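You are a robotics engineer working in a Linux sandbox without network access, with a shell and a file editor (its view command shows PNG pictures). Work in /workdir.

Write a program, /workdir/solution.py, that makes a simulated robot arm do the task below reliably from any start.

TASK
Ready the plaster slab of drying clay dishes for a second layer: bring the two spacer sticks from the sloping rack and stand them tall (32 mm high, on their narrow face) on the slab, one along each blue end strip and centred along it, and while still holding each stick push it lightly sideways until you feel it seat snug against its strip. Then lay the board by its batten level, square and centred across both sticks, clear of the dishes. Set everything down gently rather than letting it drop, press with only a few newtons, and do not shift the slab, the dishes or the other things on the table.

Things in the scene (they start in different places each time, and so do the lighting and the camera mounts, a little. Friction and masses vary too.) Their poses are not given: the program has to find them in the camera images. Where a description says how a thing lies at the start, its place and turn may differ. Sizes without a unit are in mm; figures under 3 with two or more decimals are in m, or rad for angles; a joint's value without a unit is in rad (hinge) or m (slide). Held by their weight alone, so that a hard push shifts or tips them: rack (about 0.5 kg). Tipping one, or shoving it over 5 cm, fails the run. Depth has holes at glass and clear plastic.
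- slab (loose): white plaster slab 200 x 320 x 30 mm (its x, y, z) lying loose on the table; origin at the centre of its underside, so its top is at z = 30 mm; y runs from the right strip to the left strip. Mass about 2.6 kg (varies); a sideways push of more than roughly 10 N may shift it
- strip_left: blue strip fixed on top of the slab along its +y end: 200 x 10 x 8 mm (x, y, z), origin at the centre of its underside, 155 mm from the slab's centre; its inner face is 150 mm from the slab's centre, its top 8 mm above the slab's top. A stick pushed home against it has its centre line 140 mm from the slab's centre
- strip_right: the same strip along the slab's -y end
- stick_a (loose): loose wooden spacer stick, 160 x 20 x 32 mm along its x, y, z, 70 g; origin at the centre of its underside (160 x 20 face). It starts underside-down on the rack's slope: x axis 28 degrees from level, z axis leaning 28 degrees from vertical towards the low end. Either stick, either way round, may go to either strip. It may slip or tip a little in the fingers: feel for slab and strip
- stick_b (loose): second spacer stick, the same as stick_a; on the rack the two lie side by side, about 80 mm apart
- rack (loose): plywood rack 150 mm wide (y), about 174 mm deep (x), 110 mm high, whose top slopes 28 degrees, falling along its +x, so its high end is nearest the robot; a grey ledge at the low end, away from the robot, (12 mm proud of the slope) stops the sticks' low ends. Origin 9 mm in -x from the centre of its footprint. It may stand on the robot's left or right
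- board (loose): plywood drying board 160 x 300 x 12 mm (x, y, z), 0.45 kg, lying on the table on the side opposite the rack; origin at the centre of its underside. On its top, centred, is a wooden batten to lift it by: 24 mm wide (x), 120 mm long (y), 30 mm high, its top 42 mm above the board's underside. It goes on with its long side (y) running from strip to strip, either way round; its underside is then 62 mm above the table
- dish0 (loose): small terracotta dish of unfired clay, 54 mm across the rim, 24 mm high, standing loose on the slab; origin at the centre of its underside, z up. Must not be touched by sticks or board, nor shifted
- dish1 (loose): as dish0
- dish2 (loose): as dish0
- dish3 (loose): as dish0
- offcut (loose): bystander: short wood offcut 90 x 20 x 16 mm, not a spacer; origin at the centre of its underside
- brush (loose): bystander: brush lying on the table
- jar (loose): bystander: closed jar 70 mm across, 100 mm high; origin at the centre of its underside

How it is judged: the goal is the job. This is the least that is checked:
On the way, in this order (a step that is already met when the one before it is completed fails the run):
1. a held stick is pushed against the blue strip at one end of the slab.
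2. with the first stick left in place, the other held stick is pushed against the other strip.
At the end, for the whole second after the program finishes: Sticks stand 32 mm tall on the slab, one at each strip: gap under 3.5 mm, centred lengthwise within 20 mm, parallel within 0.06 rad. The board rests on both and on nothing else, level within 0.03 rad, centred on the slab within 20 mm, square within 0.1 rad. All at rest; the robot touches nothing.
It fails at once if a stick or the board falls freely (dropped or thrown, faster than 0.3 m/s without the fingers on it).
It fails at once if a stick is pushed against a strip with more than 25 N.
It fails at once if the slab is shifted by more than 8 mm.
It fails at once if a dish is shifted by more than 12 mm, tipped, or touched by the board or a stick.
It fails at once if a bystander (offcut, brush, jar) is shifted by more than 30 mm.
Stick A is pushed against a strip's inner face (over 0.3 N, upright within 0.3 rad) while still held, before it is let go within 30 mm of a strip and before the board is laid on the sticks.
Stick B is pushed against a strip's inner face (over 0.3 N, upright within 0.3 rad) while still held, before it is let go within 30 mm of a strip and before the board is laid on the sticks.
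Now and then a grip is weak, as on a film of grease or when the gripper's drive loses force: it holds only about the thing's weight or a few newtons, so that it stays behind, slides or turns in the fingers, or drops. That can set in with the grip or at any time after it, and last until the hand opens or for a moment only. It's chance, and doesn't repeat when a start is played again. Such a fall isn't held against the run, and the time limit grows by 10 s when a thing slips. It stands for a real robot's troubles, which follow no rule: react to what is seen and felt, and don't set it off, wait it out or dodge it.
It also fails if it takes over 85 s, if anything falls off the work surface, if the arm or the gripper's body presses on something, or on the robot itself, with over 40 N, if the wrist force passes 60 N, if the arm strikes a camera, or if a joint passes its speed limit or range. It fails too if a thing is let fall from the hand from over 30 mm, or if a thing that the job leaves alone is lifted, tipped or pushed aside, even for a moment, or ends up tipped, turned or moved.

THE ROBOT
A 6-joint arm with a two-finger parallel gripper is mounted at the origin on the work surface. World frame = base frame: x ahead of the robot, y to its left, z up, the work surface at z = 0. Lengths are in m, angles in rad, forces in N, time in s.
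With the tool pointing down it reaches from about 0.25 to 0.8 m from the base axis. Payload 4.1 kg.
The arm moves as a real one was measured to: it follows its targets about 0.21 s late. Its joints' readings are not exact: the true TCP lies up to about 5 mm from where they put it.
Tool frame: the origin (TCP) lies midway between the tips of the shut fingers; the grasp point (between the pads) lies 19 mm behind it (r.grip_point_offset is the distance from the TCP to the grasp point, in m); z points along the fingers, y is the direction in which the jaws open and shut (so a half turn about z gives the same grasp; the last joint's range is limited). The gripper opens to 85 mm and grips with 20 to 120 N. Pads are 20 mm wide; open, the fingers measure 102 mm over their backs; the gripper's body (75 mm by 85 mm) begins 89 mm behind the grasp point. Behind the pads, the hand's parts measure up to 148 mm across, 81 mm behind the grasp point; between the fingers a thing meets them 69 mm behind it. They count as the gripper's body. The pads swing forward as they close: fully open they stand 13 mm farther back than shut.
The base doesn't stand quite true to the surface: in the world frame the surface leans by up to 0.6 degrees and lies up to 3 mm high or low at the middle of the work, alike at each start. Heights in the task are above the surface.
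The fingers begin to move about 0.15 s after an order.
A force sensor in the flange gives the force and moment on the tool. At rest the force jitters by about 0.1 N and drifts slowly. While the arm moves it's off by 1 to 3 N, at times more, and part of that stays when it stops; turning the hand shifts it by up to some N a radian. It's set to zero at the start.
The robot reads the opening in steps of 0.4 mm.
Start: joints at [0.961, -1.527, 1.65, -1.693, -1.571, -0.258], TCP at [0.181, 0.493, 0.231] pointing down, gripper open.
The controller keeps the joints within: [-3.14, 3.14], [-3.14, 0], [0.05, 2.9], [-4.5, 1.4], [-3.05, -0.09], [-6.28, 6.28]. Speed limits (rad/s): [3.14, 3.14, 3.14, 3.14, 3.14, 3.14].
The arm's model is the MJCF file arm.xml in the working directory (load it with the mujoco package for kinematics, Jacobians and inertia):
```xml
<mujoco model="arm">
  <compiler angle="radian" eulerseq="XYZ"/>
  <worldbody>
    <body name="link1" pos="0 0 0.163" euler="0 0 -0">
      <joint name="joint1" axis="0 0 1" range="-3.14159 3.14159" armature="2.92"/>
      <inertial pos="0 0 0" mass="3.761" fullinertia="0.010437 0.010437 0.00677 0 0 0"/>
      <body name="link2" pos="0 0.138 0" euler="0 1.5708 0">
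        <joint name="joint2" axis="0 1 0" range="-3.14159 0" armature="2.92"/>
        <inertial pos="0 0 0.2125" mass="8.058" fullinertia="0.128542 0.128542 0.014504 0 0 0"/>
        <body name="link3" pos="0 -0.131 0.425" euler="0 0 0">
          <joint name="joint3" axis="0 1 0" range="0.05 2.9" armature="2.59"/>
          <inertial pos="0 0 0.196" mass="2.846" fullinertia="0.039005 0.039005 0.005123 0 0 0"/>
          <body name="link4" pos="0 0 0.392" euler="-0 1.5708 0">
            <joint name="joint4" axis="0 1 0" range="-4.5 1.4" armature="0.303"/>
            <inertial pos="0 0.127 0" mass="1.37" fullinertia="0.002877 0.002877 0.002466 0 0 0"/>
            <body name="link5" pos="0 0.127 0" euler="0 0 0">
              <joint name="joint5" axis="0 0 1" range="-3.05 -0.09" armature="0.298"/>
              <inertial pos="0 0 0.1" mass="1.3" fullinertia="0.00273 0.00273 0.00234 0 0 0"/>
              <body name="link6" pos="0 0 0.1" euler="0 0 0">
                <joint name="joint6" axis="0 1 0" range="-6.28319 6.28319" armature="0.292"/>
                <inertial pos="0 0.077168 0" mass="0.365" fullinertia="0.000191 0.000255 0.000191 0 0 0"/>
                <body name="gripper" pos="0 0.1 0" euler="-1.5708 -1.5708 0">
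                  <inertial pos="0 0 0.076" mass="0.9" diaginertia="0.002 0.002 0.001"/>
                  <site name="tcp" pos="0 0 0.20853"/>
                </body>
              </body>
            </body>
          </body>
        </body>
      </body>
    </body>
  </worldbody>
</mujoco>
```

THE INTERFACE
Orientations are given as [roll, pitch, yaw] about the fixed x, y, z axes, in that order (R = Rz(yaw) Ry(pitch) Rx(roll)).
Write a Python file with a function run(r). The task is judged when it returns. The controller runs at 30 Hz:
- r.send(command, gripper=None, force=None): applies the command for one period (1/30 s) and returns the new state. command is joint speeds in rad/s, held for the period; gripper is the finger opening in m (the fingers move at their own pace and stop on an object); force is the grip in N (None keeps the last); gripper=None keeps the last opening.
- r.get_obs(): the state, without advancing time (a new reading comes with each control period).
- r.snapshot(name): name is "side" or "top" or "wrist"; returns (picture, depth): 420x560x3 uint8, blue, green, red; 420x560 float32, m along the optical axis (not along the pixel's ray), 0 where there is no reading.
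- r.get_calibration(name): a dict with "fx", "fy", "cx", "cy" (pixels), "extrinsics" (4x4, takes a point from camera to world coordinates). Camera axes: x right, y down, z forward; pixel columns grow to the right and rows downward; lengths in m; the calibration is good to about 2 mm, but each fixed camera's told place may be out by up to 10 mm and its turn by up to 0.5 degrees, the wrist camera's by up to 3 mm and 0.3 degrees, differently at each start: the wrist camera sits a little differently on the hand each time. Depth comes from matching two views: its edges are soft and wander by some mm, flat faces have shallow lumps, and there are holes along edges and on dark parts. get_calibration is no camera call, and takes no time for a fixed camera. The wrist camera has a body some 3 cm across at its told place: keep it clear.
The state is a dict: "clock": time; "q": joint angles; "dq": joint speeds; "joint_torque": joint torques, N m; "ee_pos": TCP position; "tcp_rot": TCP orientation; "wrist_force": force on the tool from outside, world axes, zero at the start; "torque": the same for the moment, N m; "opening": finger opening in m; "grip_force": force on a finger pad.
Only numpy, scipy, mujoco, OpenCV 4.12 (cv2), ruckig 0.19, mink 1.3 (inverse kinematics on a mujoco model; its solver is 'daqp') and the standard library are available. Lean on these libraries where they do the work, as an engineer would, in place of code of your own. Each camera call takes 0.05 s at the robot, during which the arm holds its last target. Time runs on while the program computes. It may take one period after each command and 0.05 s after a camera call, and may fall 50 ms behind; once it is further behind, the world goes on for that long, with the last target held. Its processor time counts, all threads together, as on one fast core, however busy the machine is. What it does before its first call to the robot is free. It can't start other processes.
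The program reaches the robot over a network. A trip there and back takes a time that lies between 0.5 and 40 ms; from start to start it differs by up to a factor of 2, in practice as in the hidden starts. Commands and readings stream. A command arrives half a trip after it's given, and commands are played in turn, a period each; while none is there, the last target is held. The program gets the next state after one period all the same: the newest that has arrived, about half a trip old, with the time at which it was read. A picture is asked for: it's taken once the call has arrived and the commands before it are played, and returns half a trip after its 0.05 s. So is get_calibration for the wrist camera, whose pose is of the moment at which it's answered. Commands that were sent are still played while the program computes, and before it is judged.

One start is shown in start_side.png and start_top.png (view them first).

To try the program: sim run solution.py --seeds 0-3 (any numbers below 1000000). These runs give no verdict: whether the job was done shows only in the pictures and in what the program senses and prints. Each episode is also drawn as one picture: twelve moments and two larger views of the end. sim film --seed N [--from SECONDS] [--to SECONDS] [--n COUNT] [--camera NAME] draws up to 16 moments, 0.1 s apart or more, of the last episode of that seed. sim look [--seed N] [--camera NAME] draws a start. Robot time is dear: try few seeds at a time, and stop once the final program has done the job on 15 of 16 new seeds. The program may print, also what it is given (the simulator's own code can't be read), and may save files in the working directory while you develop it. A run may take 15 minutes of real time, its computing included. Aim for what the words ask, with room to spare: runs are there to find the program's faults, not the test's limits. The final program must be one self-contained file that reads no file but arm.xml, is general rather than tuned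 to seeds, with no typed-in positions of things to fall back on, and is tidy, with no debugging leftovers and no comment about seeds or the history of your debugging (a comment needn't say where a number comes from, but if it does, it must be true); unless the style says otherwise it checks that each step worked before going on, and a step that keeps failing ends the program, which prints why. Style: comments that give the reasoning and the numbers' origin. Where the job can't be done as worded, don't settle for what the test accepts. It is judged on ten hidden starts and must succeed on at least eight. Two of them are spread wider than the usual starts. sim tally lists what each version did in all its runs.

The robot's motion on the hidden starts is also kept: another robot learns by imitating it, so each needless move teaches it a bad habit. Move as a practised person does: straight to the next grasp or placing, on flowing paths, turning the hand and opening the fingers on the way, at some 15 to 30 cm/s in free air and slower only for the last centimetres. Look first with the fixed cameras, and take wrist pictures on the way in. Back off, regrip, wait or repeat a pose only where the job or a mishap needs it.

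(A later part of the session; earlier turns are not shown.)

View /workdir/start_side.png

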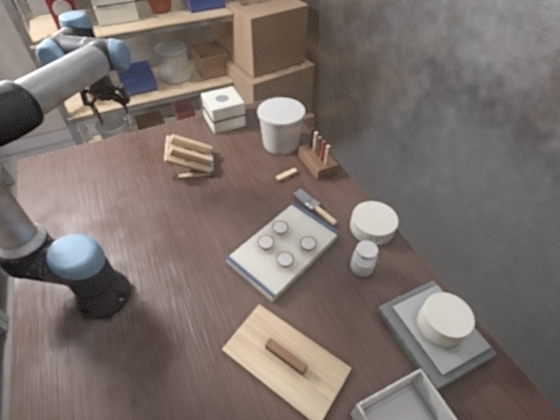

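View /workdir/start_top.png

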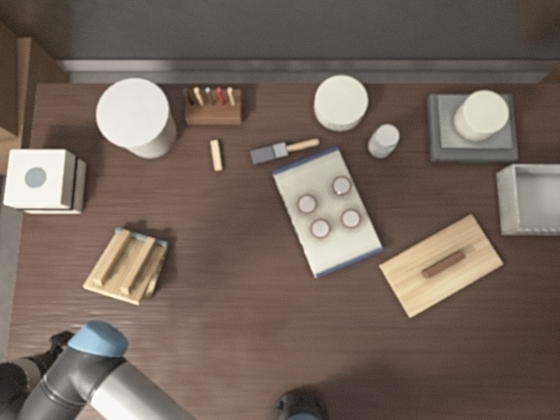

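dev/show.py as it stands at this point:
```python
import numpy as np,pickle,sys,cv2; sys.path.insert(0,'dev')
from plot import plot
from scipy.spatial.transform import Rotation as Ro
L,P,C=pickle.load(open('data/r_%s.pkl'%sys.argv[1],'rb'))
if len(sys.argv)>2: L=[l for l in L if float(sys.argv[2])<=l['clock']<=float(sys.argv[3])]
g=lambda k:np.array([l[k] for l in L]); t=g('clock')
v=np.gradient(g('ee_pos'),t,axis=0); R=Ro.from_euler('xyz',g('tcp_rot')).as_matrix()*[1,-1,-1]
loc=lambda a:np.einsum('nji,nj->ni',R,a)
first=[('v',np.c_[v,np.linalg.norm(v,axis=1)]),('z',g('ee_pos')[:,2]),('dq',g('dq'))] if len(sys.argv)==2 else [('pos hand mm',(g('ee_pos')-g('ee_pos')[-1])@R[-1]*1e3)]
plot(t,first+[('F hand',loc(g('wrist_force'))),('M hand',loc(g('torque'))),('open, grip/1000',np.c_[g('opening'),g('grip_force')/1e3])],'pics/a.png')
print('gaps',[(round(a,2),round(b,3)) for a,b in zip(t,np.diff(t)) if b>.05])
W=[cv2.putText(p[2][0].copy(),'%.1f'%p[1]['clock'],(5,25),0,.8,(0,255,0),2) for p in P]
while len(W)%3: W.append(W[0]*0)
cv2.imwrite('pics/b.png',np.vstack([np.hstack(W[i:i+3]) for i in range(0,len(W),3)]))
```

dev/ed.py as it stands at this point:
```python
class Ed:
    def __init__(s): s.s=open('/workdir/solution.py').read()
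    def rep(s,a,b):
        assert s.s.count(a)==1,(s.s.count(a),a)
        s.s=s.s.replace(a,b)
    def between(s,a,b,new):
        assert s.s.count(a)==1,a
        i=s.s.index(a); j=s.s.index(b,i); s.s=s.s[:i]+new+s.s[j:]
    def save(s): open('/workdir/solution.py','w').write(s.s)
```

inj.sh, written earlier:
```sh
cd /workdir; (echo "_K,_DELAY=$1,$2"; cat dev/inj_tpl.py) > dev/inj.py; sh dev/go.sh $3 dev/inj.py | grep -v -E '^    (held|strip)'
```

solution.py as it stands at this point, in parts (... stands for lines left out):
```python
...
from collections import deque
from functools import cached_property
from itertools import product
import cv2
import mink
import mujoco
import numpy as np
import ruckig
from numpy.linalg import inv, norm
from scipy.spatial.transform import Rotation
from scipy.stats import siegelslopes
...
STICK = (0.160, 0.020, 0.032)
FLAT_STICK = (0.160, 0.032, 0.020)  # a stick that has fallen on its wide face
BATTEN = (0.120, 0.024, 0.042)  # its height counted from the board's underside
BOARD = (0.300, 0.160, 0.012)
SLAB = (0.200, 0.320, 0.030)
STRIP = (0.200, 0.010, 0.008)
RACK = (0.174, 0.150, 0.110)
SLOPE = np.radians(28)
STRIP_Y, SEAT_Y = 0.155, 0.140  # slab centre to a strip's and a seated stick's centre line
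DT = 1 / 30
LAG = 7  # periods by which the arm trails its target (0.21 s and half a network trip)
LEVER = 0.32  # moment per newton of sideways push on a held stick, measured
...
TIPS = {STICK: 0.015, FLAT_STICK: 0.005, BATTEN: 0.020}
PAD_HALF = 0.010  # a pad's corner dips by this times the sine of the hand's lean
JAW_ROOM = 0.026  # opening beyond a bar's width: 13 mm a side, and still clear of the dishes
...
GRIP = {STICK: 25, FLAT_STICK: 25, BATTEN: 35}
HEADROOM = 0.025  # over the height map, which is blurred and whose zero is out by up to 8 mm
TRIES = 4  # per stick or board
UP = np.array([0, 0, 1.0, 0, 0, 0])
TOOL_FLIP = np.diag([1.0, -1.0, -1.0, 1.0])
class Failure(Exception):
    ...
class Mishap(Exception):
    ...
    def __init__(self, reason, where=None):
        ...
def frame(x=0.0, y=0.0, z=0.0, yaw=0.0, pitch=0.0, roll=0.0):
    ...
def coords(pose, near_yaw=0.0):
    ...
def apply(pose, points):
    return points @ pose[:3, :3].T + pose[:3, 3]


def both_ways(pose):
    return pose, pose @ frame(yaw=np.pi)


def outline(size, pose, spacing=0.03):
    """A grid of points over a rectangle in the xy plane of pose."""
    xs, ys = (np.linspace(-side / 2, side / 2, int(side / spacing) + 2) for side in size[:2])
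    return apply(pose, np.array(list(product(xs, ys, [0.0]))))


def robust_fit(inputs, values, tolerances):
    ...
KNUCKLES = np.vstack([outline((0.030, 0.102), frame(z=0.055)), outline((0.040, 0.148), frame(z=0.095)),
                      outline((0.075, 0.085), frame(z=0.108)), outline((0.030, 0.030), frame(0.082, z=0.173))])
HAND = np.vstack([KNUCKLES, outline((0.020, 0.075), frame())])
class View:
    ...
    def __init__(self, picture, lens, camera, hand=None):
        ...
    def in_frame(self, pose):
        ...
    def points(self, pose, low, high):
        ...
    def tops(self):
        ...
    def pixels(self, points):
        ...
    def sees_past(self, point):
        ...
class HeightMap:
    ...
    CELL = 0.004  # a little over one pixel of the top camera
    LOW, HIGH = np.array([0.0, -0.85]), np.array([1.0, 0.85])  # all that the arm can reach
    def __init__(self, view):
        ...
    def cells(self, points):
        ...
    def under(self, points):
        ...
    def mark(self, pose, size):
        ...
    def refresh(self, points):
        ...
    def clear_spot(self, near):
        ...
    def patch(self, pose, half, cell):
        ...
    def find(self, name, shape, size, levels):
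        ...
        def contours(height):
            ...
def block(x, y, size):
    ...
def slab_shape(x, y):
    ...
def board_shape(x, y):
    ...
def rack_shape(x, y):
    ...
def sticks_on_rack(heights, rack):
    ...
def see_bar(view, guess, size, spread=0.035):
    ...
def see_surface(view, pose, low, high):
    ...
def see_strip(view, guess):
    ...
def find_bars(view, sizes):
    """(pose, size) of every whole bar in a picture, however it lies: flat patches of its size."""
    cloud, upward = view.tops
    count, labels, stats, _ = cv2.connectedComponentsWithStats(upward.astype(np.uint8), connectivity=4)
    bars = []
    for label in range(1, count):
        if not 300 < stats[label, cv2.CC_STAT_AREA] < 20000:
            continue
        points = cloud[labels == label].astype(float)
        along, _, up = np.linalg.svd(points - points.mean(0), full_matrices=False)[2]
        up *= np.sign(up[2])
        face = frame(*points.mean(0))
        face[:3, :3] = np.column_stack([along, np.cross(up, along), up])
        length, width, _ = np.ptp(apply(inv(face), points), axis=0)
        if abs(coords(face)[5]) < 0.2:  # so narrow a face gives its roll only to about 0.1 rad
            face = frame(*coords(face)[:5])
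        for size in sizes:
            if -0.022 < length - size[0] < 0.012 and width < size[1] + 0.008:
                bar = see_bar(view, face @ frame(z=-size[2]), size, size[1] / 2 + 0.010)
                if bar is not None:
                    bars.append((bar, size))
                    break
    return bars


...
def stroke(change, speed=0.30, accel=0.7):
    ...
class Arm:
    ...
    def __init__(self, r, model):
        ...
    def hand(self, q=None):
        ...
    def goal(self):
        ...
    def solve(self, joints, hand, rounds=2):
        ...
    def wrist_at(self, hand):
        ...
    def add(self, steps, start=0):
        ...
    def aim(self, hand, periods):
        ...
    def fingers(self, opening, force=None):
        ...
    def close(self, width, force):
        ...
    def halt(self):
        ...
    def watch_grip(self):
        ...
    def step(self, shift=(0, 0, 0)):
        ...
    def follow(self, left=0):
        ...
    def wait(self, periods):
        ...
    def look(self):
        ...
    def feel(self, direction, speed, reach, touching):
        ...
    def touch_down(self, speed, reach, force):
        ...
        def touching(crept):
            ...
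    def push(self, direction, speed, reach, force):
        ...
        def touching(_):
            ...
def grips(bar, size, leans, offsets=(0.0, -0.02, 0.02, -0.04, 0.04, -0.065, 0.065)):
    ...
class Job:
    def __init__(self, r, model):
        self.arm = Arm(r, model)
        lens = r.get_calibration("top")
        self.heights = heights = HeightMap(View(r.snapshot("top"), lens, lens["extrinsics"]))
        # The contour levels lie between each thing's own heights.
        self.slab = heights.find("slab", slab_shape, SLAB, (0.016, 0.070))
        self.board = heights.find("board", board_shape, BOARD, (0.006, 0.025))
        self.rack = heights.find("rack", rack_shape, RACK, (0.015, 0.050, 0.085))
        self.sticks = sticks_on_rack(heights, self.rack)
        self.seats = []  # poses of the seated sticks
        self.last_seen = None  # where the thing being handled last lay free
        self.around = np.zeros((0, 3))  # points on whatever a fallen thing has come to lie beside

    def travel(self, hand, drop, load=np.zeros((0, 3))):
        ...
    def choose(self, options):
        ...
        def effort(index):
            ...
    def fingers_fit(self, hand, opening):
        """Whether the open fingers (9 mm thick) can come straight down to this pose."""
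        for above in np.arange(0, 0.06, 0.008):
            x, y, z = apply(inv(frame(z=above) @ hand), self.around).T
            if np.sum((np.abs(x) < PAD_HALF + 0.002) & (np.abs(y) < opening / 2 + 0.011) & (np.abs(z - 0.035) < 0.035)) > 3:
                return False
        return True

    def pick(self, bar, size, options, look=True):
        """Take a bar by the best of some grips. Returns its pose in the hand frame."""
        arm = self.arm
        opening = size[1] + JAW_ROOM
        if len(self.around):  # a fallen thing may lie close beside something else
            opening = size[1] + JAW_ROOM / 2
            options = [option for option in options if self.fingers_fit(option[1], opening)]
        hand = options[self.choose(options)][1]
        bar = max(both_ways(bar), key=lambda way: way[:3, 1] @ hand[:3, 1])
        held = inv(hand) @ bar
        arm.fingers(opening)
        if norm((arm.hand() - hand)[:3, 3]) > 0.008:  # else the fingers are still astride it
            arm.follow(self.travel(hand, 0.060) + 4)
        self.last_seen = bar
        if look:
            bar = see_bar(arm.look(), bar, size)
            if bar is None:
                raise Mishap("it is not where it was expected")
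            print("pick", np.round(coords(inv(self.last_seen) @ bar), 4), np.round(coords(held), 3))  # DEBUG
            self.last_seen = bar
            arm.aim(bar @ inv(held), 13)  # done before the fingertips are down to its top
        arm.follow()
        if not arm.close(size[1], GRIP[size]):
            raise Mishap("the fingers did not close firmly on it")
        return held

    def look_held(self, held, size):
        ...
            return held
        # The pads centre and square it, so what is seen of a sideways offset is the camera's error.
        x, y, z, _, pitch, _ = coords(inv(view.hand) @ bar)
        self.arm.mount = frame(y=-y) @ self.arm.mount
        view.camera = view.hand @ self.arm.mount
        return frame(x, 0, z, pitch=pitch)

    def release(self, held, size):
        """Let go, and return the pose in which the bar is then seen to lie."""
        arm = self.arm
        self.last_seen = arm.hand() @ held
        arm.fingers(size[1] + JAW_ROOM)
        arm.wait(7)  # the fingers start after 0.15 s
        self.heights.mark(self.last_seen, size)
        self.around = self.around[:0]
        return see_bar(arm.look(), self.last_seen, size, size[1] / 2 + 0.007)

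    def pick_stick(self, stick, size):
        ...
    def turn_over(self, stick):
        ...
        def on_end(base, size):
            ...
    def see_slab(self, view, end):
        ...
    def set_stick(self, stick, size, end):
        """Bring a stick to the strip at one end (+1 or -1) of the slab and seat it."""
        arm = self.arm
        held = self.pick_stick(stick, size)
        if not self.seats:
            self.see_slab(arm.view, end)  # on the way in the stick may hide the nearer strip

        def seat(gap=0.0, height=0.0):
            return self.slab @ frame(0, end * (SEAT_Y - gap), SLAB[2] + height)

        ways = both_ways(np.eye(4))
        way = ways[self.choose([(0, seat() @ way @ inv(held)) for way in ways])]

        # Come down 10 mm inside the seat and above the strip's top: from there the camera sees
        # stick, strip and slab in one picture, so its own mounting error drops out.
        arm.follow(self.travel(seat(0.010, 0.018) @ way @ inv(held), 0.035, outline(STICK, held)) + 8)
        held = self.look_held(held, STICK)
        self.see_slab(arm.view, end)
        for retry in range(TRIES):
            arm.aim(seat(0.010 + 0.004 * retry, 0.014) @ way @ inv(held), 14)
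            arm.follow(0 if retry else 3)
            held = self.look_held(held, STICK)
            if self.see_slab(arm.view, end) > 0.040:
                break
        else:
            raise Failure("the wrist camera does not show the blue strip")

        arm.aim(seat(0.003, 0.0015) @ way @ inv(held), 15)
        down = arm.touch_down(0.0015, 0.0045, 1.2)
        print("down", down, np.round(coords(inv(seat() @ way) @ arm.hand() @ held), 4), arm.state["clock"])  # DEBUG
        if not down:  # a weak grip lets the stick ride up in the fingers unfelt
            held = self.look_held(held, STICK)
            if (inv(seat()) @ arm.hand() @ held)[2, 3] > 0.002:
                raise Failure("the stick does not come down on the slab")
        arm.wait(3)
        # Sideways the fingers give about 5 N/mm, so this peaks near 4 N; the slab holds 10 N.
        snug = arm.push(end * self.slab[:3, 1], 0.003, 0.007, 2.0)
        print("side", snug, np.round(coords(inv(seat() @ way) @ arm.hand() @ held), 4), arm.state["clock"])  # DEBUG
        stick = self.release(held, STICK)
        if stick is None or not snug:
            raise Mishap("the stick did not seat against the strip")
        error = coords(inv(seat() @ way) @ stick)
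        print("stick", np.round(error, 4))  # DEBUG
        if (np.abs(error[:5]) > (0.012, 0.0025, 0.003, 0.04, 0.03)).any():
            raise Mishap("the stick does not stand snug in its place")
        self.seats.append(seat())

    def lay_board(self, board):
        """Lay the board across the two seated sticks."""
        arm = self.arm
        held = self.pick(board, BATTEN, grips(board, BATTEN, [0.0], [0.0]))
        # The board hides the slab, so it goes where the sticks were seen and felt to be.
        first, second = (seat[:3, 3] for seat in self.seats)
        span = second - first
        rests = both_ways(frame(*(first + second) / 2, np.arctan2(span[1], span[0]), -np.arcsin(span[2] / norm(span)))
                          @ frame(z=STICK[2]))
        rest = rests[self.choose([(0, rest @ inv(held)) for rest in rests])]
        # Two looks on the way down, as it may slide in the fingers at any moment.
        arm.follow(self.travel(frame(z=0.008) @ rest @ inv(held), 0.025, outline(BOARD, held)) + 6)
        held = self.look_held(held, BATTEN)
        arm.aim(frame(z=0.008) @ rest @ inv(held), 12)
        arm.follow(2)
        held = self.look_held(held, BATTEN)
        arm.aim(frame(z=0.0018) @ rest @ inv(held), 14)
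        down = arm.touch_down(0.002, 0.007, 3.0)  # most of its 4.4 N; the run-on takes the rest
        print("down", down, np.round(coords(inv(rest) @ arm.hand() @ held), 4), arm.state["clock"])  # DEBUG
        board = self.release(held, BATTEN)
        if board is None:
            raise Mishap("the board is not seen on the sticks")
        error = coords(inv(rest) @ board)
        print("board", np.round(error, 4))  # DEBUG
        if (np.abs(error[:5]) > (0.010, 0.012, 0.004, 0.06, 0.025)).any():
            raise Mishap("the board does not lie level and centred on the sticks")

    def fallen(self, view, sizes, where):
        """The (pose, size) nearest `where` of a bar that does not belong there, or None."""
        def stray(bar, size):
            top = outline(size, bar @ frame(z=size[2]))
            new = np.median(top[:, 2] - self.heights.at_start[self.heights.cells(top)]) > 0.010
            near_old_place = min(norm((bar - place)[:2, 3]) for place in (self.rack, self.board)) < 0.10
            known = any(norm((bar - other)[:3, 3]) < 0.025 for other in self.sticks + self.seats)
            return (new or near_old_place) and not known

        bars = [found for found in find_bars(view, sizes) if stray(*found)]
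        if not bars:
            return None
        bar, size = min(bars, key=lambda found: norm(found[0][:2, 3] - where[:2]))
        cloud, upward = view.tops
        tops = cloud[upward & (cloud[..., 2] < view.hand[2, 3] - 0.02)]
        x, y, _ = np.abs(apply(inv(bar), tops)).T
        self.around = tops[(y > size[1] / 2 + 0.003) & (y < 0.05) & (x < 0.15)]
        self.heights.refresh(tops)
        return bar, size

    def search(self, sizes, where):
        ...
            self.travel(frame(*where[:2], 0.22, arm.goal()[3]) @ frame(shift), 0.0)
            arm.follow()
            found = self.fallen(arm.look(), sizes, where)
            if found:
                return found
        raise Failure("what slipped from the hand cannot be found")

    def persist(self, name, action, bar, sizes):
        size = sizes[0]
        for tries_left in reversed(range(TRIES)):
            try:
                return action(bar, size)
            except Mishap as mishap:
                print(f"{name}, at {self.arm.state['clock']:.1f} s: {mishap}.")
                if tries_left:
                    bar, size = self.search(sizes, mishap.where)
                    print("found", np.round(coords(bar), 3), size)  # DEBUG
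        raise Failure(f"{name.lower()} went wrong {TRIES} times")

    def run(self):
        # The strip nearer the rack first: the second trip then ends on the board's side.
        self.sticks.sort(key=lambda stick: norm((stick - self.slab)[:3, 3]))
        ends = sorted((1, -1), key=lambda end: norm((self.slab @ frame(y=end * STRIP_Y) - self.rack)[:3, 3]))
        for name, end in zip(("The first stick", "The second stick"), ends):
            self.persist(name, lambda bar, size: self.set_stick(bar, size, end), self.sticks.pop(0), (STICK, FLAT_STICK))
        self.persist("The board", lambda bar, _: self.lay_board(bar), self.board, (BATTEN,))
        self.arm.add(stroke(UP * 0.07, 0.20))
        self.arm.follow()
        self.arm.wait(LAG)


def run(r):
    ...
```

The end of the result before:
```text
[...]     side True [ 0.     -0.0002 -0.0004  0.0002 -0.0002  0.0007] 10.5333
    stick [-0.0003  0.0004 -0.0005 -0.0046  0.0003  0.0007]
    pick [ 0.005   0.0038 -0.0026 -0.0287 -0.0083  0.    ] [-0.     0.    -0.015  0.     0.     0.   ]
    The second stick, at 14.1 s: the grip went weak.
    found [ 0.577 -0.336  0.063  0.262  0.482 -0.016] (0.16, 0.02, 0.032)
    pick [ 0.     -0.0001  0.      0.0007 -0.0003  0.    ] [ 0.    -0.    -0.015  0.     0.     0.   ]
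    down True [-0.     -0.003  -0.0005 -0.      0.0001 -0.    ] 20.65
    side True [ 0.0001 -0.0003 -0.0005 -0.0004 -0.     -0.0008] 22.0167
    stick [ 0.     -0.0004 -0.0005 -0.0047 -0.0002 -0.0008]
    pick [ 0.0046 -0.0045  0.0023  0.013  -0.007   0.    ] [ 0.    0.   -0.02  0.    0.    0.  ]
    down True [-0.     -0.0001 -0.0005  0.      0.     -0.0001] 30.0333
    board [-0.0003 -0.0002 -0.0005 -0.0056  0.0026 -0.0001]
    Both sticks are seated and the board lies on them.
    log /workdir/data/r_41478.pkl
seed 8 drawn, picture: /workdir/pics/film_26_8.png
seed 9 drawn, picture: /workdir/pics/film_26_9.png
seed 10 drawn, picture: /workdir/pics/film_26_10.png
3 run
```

```bash
cd /workdir; python - <<'E'
import pickle,numpy as np
np.set_printoptions(precision=1,suppress=True,linewidth=200)
for n,t in (('36286',3.6),('36286',30.1),('17286',3.5),('41478',14.1)):
    L,P,C=pickle.load(open('data/r_%s.pkl'%n,'rb')); S=[l for l in L if t-.9<l['clock']<t+.1]
    print(np.array([l['grip_force'] for l in S])); print(np.array([l['opening']*1e3 for l in S])); print(np.array([l['wrist_force'][2] for l in S])); print()
E
python dev/show.py 17286; sim film --seed 9 --from 8 --to 25 --n 16 --camera side
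```

View /workdir/pics/a.png

```text
[ 0.   0.   0.   0.   0.   0.   0.   0.   0.   0.   0.  11.3 25.5 25.6 25.6 25.6 25.6 25.5 25.5 22.9  3.1  3.1  3.1  2.5  2.2  2.2  2.2  2.3  2.3  2.3]
[45.9 45.9 45.9 44.8 40.  35.1 30.  25.5 23.7 22.2 20.7 19.2 18.1 18.1 18.1 18.1 18.1 18.1 18.1 18.5 19.6 19.6 19.6 20.  20.  20.  20.  20.  20.  20. ]
[3.3 3.3 3.4 3.6 3.4 3.3 3.3 3.3 3.3 3.4 3.4 6.9 4.4 4.2 4.5 4.1 4.  3.1 2.6 2.1 2.7 3.  2.3 3.  3.5 3.8 3.5 3.2 3.4 3.2]

[ 0.   0.   0.   0.   0.   0.   0.   0.   0.   0.   0.  13.2 32.1 34.7 34.7 34.7 34.7 34.6 34.4 34.3 14.4 14.2 13.9 13.6 13.3 13.4 13.6 13.8 14.  15. ]
[50.  50.  50.  48.5 44.  39.2 34.  29.6 27.8 26.3 24.4 23.3 22.2 21.8 21.8 21.8 21.8 21.8 21.8 21.8 23.3 23.3 23.3 23.3 23.3 23.3 23.3 23.3 23.3 22.9]
[-0.2 -0.1 -0.2 -0.2 -0.5 -0.3 -0.1 -0.1 -0.1 -0.1 -0.1  5.4  2.7  2.4  2.1  1.8  1.5  0.5 -1.3 -2.2 -1.  -1.4 -1.8 -0.9  0.   2.1  1.9  1.6  1.6  1.9]

[ 0.   0.   0.   0.   0.   0.   0.   0.   0.   0.   0.  11.6 25.2 25.2 25.2 25.2 25.2 25.1 22.6  3.8  3.8  3.7  3.7  3.6  3.7  4.   4.2  4.3  4.3  4.3]
[45.9 45.9 45.9 44.8 40.  35.1 30.  25.5 23.7 22.2 20.7 19.2 18.5 18.5 18.5 18.5 18.5 18.5 18.5 19.6 19.6 19.6 19.6 19.6 19.6 19.6 19.6 19.6 19.6 19.6]
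[-0.5 -0.3  0.   0.  -0.3 -0.3 -0.4 -0.2 -0.2 -0.2 -0.3  4.7  1.3  1.3  0.7  0.6  0.5 -0.2 -1.1 -1.  -1.1 -1.5 -0.6 -0.7 -0.4 -0.8 -0.8 -0.6 -0.9 -0.7]

[ 0.   0.   0.   0.   0.   0.   0.   0.   0.   0.  11.7 25.1 25.2 25.2 25.2 25.2 25.2 25.2 14.9  3.5  3.5  3.4  3.4  2.9  2.9  2.9  2.8  2.8  2.8  2.8]
[45.9 45.9 44.8 40.  35.1 30.  25.5 23.7 22.2 20.7 19.2 18.5 18.5 18.5 18.5 18.5 18.5 18.5 19.2 19.6 19.6 19.6 19.6 20.  20.  20.  20.  20.  20.  20. ]
[ 1.2  1.2  0.7  0.7  0.3  0.4  0.5  0.4  0.6  0.5  5.   1.3  1.7  1.6  1.4  1.2  0.9  0.3 -0.3 -0.2 -0.2  0.2  0.2  1.1  1.2  0.6  0.6  0.7  0.7  0.6]

gaps [(np.float64(1.84), np.float64(0.117)), (np.float64(3.82), np.float64(0.2)), (np.float64(8.59), np.float64(0.208)), (np.float64(9.67), np.float64(0.108)), (np.float64(13.11), np.float64(0.117)), (np.float64(21.76), np.float64(0.117)), (np.float64(22.31), np.float64(0.117)), (np.float64(25.82), np.float64(0.117)), (np.float64(28.28), np.float64(0.108)), (np.float64(32.75), np.float64(0.117)), (np.float64(33.3), np.float64(0.117)), (np.float64(36.68), np.float64(0.117)), (np.float64(38.37), np.float64(0.117)), (np.float64(41.65), np.float64(0.117)), (np.float64(42.2), np.float64(0.117)), (np.float64(44.05), np.float64(0.117))]
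picture: /workdir/pics/part_1_9.png
```

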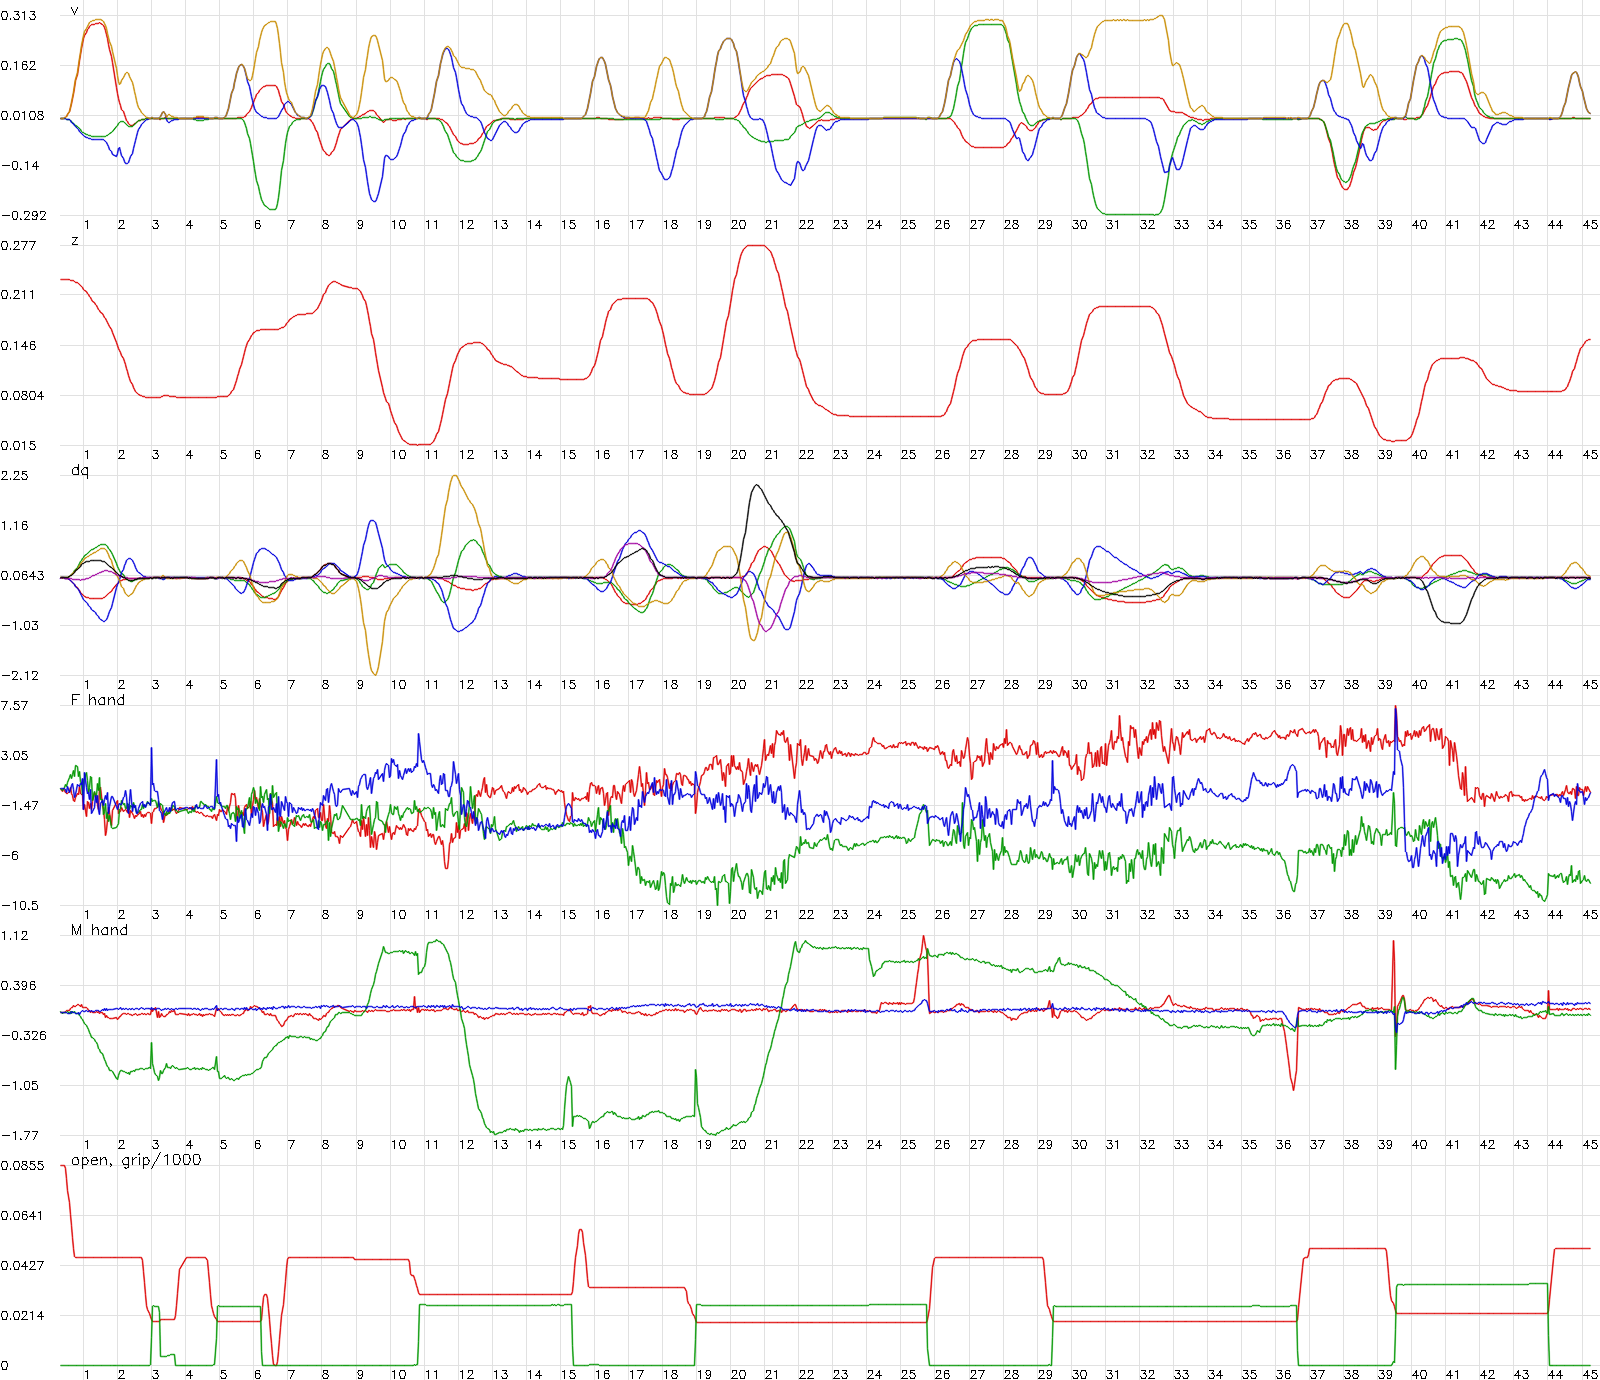

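```bash
cd /workdir; python - <<'E'
import sys; sys.path.insert(0,'dev')
from ed import Ed
e=Ed()
e.between("        opening = size[1] + JAW_ROOM\n","        self.last_seen = bar\n        if look",'''        wide, narrow = size[1] + JAW_ROOM, size[1] + JAW_ROOM / 2  # narrow if it fell beside something
        options = [option for option in options if self.fingers_fit(option[1], narrow)]
        hand = options[self.choose(options)][1]
        bar = max(both_ways(bar), key=lambda way: way[:3, 1] @ hand[:3, 1])
        held = inv(hand) @ bar
        if norm((arm.hand() - hand)[:3, 3]) > 0.008:  # else the fingers are still astride it
            descent = self.travel(hand, 0.060)
            arm.follow(descent + 24)  # by now the fingers are clear of what they last let go
            arm.fingers(wide if self.fingers_fit(hand, wide) else narrow)
            arm.follow(descent + 4)
''')
e.rep('''        for above in np.arange(0, 0.06, 0.008):
''','''        for above in np.arange(0, 0.06, 0.008) if len(self.around) else ():
''')
e.rep("        self.seats = []  # poses of the seated sticks\n","        self.seats = {}  # pose of the stick seated at each end (+1 or -1) of the slab\n")
e.rep("self.sticks + self.seats)","(*self.sticks, *self.seats.values()))")
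e.between("        if stick is None or not snug:","    def fallen(",'''        if not (snug and lies_at(stick, seat(), STICK_SLACK)):
            raise Mishap("it did not end up snug against the strip")
        self.seats[end] = seat()

    def carry_board(self, board, place):
        """Take the board by its batten and lay it down at a place."""
        arm = self.arm
        held = self.pick(board, BATTEN, grips(board, BATTEN, [0.0], [0.0]))
        rests = both_ways(place)
        rest = rests[self.choose([(0, rest @ inv(held)) for rest in rests])]
        # Two looks on the way down, as it may slide in the fingers at any moment.
        arm.follow(self.travel(frame(z=0.008) @ rest @ inv(held), 0.025, outline(BOARD, held)) + 6)
        held = self.look_held(held, BATTEN)
        arm.aim(frame(z=0.008) @ rest @ inv(held), 12)
        arm.follow(2)
        held = self.look_held(held, BATTEN)
        arm.aim(frame(z=0.0018) @ rest @ inv(held), 14)
        down = arm.touch_down(0.002, 0.007, 3.0)  # most of its 4.4 N; the run-on takes the rest
        print("down", down, np.round(coords(inv(rest) @ arm.hand() @ held), 4), arm.state["clock"])  # DEBUG
        if not down:
            held = self.confirm_down(held, BATTEN, rest)
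        if not lies_at(self.release(held, BATTEN), rest, BOARD_SLACK):
            raise Mishap("it does not lie level and centred")

    def lay_board(self, board):
        """Lay the board across the two seated sticks."""
        corners = apply(inv(self.slab), outline(BOARD, board))
        if (np.abs(corners[:, :2]) < np.array(SLAB[:2]) / 2).all(1).any() and corners[:, 2].min() < SLAB[2] + STICK[2] - 0.005:
            # It has fallen against the slab and may have knocked a stick: take it off and see.
            self.carry_board(board, self.board)
            board = self.board
            self.check_sticks()
        # The board hides the slab, so it goes where the sticks were seen and felt to be.
        left, right = self.seats[1][:3, 3], self.seats[-1][:3, 3]
        span = left - right
        yaw, pitch = np.arctan2(span[1], span[0]), -np.arcsin(span[2] / norm(span))
        self.carry_board(board, frame(*(left + right) / 2, yaw, pitch) @ frame(z=STICK[2]))

    def check_sticks(self):
        """Look at each seated stick and seat again any that has moved."""
        for end, seat in list(self.seats.items()):
            above = [(0, way @ frame(-0.04, 0, 0.12)) for way in both_ways(seat)]
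            self.travel(above[self.choose(above)][1], 0.0)
            self.arm.follow()
            self.arm.wait(LAG)
            if not lies_at(see_bar(self.arm.look(), seat, STICK), seat, STICK_SLACK):
                self.last_seen = self.seats.pop(end)
                self.place_stick("A knocked stick", end, *self.search((STICK, FLAT_STICK), None))

''')
e.rep('''        if not down:  # a weak grip lets the stick ride up in the fingers unfelt
            held = self.look_held(held, STICK)
            if (inv(seat()) @ arm.hand() @ held)[2, 3] > 0.002:
                raise Failure("the stick does not come down on the slab")
''','''        if not down:
            held = self.confirm_down(held, STICK, seat())
''')
e.rep('''    def release(self''','''    def confirm_down(self, held, size, place):
        """No support was felt, but a weak grip lets a thing ride up in the fingers unfelt: look."""
        expected = held
        held = self.look_held(held, size)
        if held[2, 3] - expected[2, 3] < 0.001 or (inv(place) @ self.arm.hand() @ held)[2, 3] > 0.002:
            raise Failure("nothing is there to set the thing down on")
        return held

    def release(self''')
e.rep('''def outline(size''','''def lies_at(bar, place, slack):
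    """Whether a bar was seen, either way round, within slack (x, y, z, yaw, pitch) of a place."""
    print("error", None if bar is None else np.round(coords(inv(place) @ bar), 4))  # DEBUG
    return bar is not None and any((np.abs(coords(inv(place) @ way)[:5]) < slack).all() for way in both_ways(bar))


def outline(size''')
e.rep('''TRIES = 4''','''# What counts as in place (x, y, z, yaw, pitch): inside the task's limits, above the camera's noise.
STICK_SLACK = (0.012, 0.0025, 0.003, 0.04, 0.03)
BOARD_SLACK = (0.010, 0.012, 0.004, 0.06, 0.025)
TRIES = 4''')
e.rep('''        cloud, upward = view.tops
        tops = cloud[upward &''','''        if size == BATTEN:  # the board's broad face gives its lean far better than the batten does
            face = see_surface(view, bar @ frame(z=BOARD[2]), (-0.13, -0.07), (0.13, 0.07))
            bar = bar if face is None else face @ frame(z=-BOARD[2])
        cloud, upward = view.tops
        tops = cloud[upward &''')
e.between("    def persist(","        self.arm.add(stroke(UP * 0.07",'''    def persist(self, name, action, bar, size, sizes):
        """Do action(bar, size), finding the thing again and starting over after each mishap."""
        for tries_left in reversed(range(TRIES)):
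            try:
                return action(bar, size)
            except Mishap as mishap:
                print(f"{name}, at {self.arm.state['clock']:.1f} s: {mishap}.")
                if tries_left:
                    bar, size = self.search(sizes, mishap.where)
                    print("found", np.round(coords(bar), 3), size)  # DEBUG
        raise Failure(f"{name.lower()} went wrong {TRIES} times")

    def place_stick(self, name, end, stick, size=STICK):
        self.persist(name, lambda *found: self.set_stick(*found, end), stick, size, (STICK, FLAT_STICK))

    def run(self):
        # The strip nearer the rack first: the second trip then ends on the board's side.
        self.sticks.sort(key=lambda stick: norm((stick - self.slab)[:3, 3]))
        ends = sorted((1, -1), key=lambda end: norm((self.slab @ frame(y=end * STRIP_Y) - self.rack)[:3, 3]))
        for name, end in zip(("The first stick", "The second stick"), ends):
            self.place_stick(name, end, self.sticks.pop(0))
        self.persist("The board", lambda board, _: self.lay_board(board), self.board, BATTEN, (BATTEN,))
''')
e.rep('''            print("pick", np.round(coords(inv(self.last_seen) @ bar), 4), np.round(coords(held), 3))  # DEBUG
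            self.last_seen = bar
''','''            print("pick", np.round(coords(inv(self.last_seen) @ bar), 4), np.round(coords(held), 3))  # DEBUG
            self.last_seen = bar
''')
e.rep('''        held = self.pick(board, BATTEN, grips(board, BATTEN, [0.0], [0.0]))
        rests''','''        held = self.pick(board, BATTEN, grips(board, BATTEN, [0.0], [0.0]))
        if board is self.board:  # now known exactly, in case it has to be put back
            self.board = self.last_seen
        rests''')
e.save()
E
sh dev/inj.sh 3 1.45 11-12
```

```text
seed 11: ran (66.45 s, 0.23 s of it while the program computed)
  peaks (forces smoothed over 0.04 s; joint_speed as a share of its limit): {'wrist_N': 7.12, 'joint_speed': 0.36}
  printed:
    pick [ 0.0154  0.002   0.0056  0.0253 -0.0055 -0.    ] [-0.     0.    -0.015  0.     0.    -0.   ]
    down True [-0.     -0.003  -0.0004  0.      0.     -0.    ] 7.0917
    side True [ 0.0001 -0.0001 -0.0004 -0.0001 -0.0002 -0.0008] 8.525
    error [-0.     -0.0006 -0.0004  0.0042  0.0003 -0.0008]
    pick [ 0.0137  0.0008  0.0052  0.033  -0.0064 -0.    ] [ 0.     0.    -0.015  0.     0.    -0.   ]
    down True [-0.      0.003  -0.0007 -0.      0.0001  0.    ] 16.7667
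    side True [ 0.     -0.0002 -0.0007  0.0002 -0.0001  0.0007] 18.2667
    error [ 0.0004 -0.     -0.0008  0.0018 -0.0001  0.0007]
    pick [ 0.01   -0.0007  0.0009 -0.0314 -0.0083  0.    ] [ 0.   -0.   -0.02  0.    0.    0.  ]
    The board, at 23.1 s: it slipped out of the fingers.
    found [ 0.507 -0.068  0.064 -2.116 -0.035  0.036] (0.12, 0.024, 0.042)
    pick [-0.0009 -0.0009 -0.0008 -0.0202  0.0025 -0.    ] [ 0.    0.   -0.02  0.    0.   -0.  ]
    down True [-0.0001  0.0002  0.0002  0.      0.0005  0.0006] 32.6667
    error [-0.0001  0.0005 -0.      0.0055  0.0025  0.0006]
    error [-0.0003 -0.0007  0.0002  0.0042 -0.0012  0.    ]
    error [-0.0062  0.0032 -0.0001 -0.0175 -0.0016 -0.    ]
    pick [ 0.0009  0.0001 -0.0006 -0.0039 -0.0013  0.    ] [-0.065  0.    -0.015  0.     0.     0.   ]
    down True [-0.      0.003   0.0002 -0.      0.      0.    ] 44.4167
    side True [ 0.     -0.0004  0.0002  0.0002 -0.0001  0.0006] 45.9833
    error None
    A knocked stick, at 46.3 s: it did not end up snug against the strip.
    found [ 0.527 -0.102  0.032 -3.116  0.007 -0.   ] (0.16, 0.02, 0.032)
    pick [-0.0002  0.0002 -0.0006 -0.0044 -0.0022  0.    ] [-0.02   0.    -0.015  0.     0.     0.   ]
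    down True [-0.      0.003  -0.0007 -0.      0.0001  0.    ] 54.725
    side True [ 0.     -0.0006 -0.0007  0.0002 -0.0001  0.0006] 56.3583
    error [-0.0001 -0.0002 -0.0007  0.0019  0.001   0.0006]
    pick [-0.      0.0012  0.0001 -0.0065  0.0013  0.    ] [ 0.    0.   -0.02  0.    0.    0.  ]
    down True [ 0.      0.0002 -0.0001 -0.     -0.0001  0.0006] 63.7
    error [-0.      0.0005 -0.0005  0.0076  0.0031  0.0006]
    Both sticks are seated and the board lies on them.
    log /workdir/data/r_9143.pkl
seed 12: ran (59.12 s, 0.42 s of it while the program computed)
  peaks (forces smoothed over 0.04 s; joint_speed as a share of its limit): {'wrist_N': 5.77, 'joint_speed': 0.47}
  printed:
    pick [ 0.0042 -0.0065 -0.0005 -0.0457 -0.0066 -0.    ] [ 0.    -0.    -0.015  0.     0.    -0.   ]
    down True [-0.      0.003  -0.0004  0.      0.      0.    ] 8.7667
    side True [ 0.     -0.0006 -0.0004  0.0002 -0.0002  0.0008] 10.4333
    error [-0.0001  0.0003 -0.0006 -0.0008  0.0009  0.0008]
    pick [ 0.0005 -0.0009 -0.003  -0.054  -0.0037  0.    ] [ 0.     0.    -0.015  0.     0.    -0.   ]
    down True [-0.     -0.003  -0.0003  0.     -0.     -0.    ] 18.4417
    side True [ 0.0001 -0.0011 -0.0003 -0.0003 -0.0001 -0.0006] 19.5083
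    error [ 0.0005 -0.0007 -0.0005 -0.0003  0.0007 -0.0006]
    pick [ 0.0034 -0.0078  0.005   0.0107 -0.004  -0.    ] [ 0.    0.   -0.02  0.    0.    0.  ]
    The board, at 24.7 s: it slipped out of the fingers.
    found [ 0.547  0.275  0.042  2.246  0.238 -0.016] (0.12, 0.024, 0.042)
    pick [-0.003   0.0032 -0.0008  0.0096  0.0029  0.    ] [-0.    0.   -0.02  0.    0.    0.  ]
    down True [-0.0001 -0.0001  0.0014  0.      0.0004 -0.0004] 33.65
    error [-0.0005 -0.0003  0.0008 -0.002  -0.001  -0.0004]
    error [ 0.0006  0.0008  0.      0.0029  0.0005 -0.    ]
    error [-0.0003 -0.0075 -0.     -0.0395 -0.0014  0.    ]
    pick [ 0.0003 -0.0004 -0.0004  0.      0.0009  0.    ] [ 0.    -0.    -0.015  0.     0.     0.   ]
    A knocked stick, at 41.5 s: the grip went weak.
    found [ 0.678  0.14   0.036 -0.482 -0.006  0.011] (0.16, 0.02, 0.032)
    pick [-0.0005 -0.0001  0.      0.0008 -0.      0.    ] [ 0.     0.    -0.015  0.     0.     0.   ]
    down True [-0.     -0.003  -0.0004  0.      0.     -0.    ] 46.8083
    side True [ 0.     -0.0004 -0.0005 -0.0002 -0.     -0.0007] 48.1083
    error [-0.0002 -0.0005 -0.0004 -0.0035  0.0004 -0.0007]
    pick [-0.0009  0.0002 -0.0003 -0.0097  0.0004  0.    ] [-0.    0.   -0.02  0.    0.   -0.  ]
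    down True [ 0.     -0.0002 -0.0005  0.     -0.0001 -0.0006] 56.2917
    error [-0.     -0.0002 -0.0005  0.0036  0.0021 -0.0006]
    Both sticks are seated and the board lies on them.
    log /workdir/data/r_21928.pkl
seed 11 drawn, picture: /workdir/pics/film_28_11.png
seed 12 drawn, picture: /workdir/pics/film_28_12.png
2 run
```

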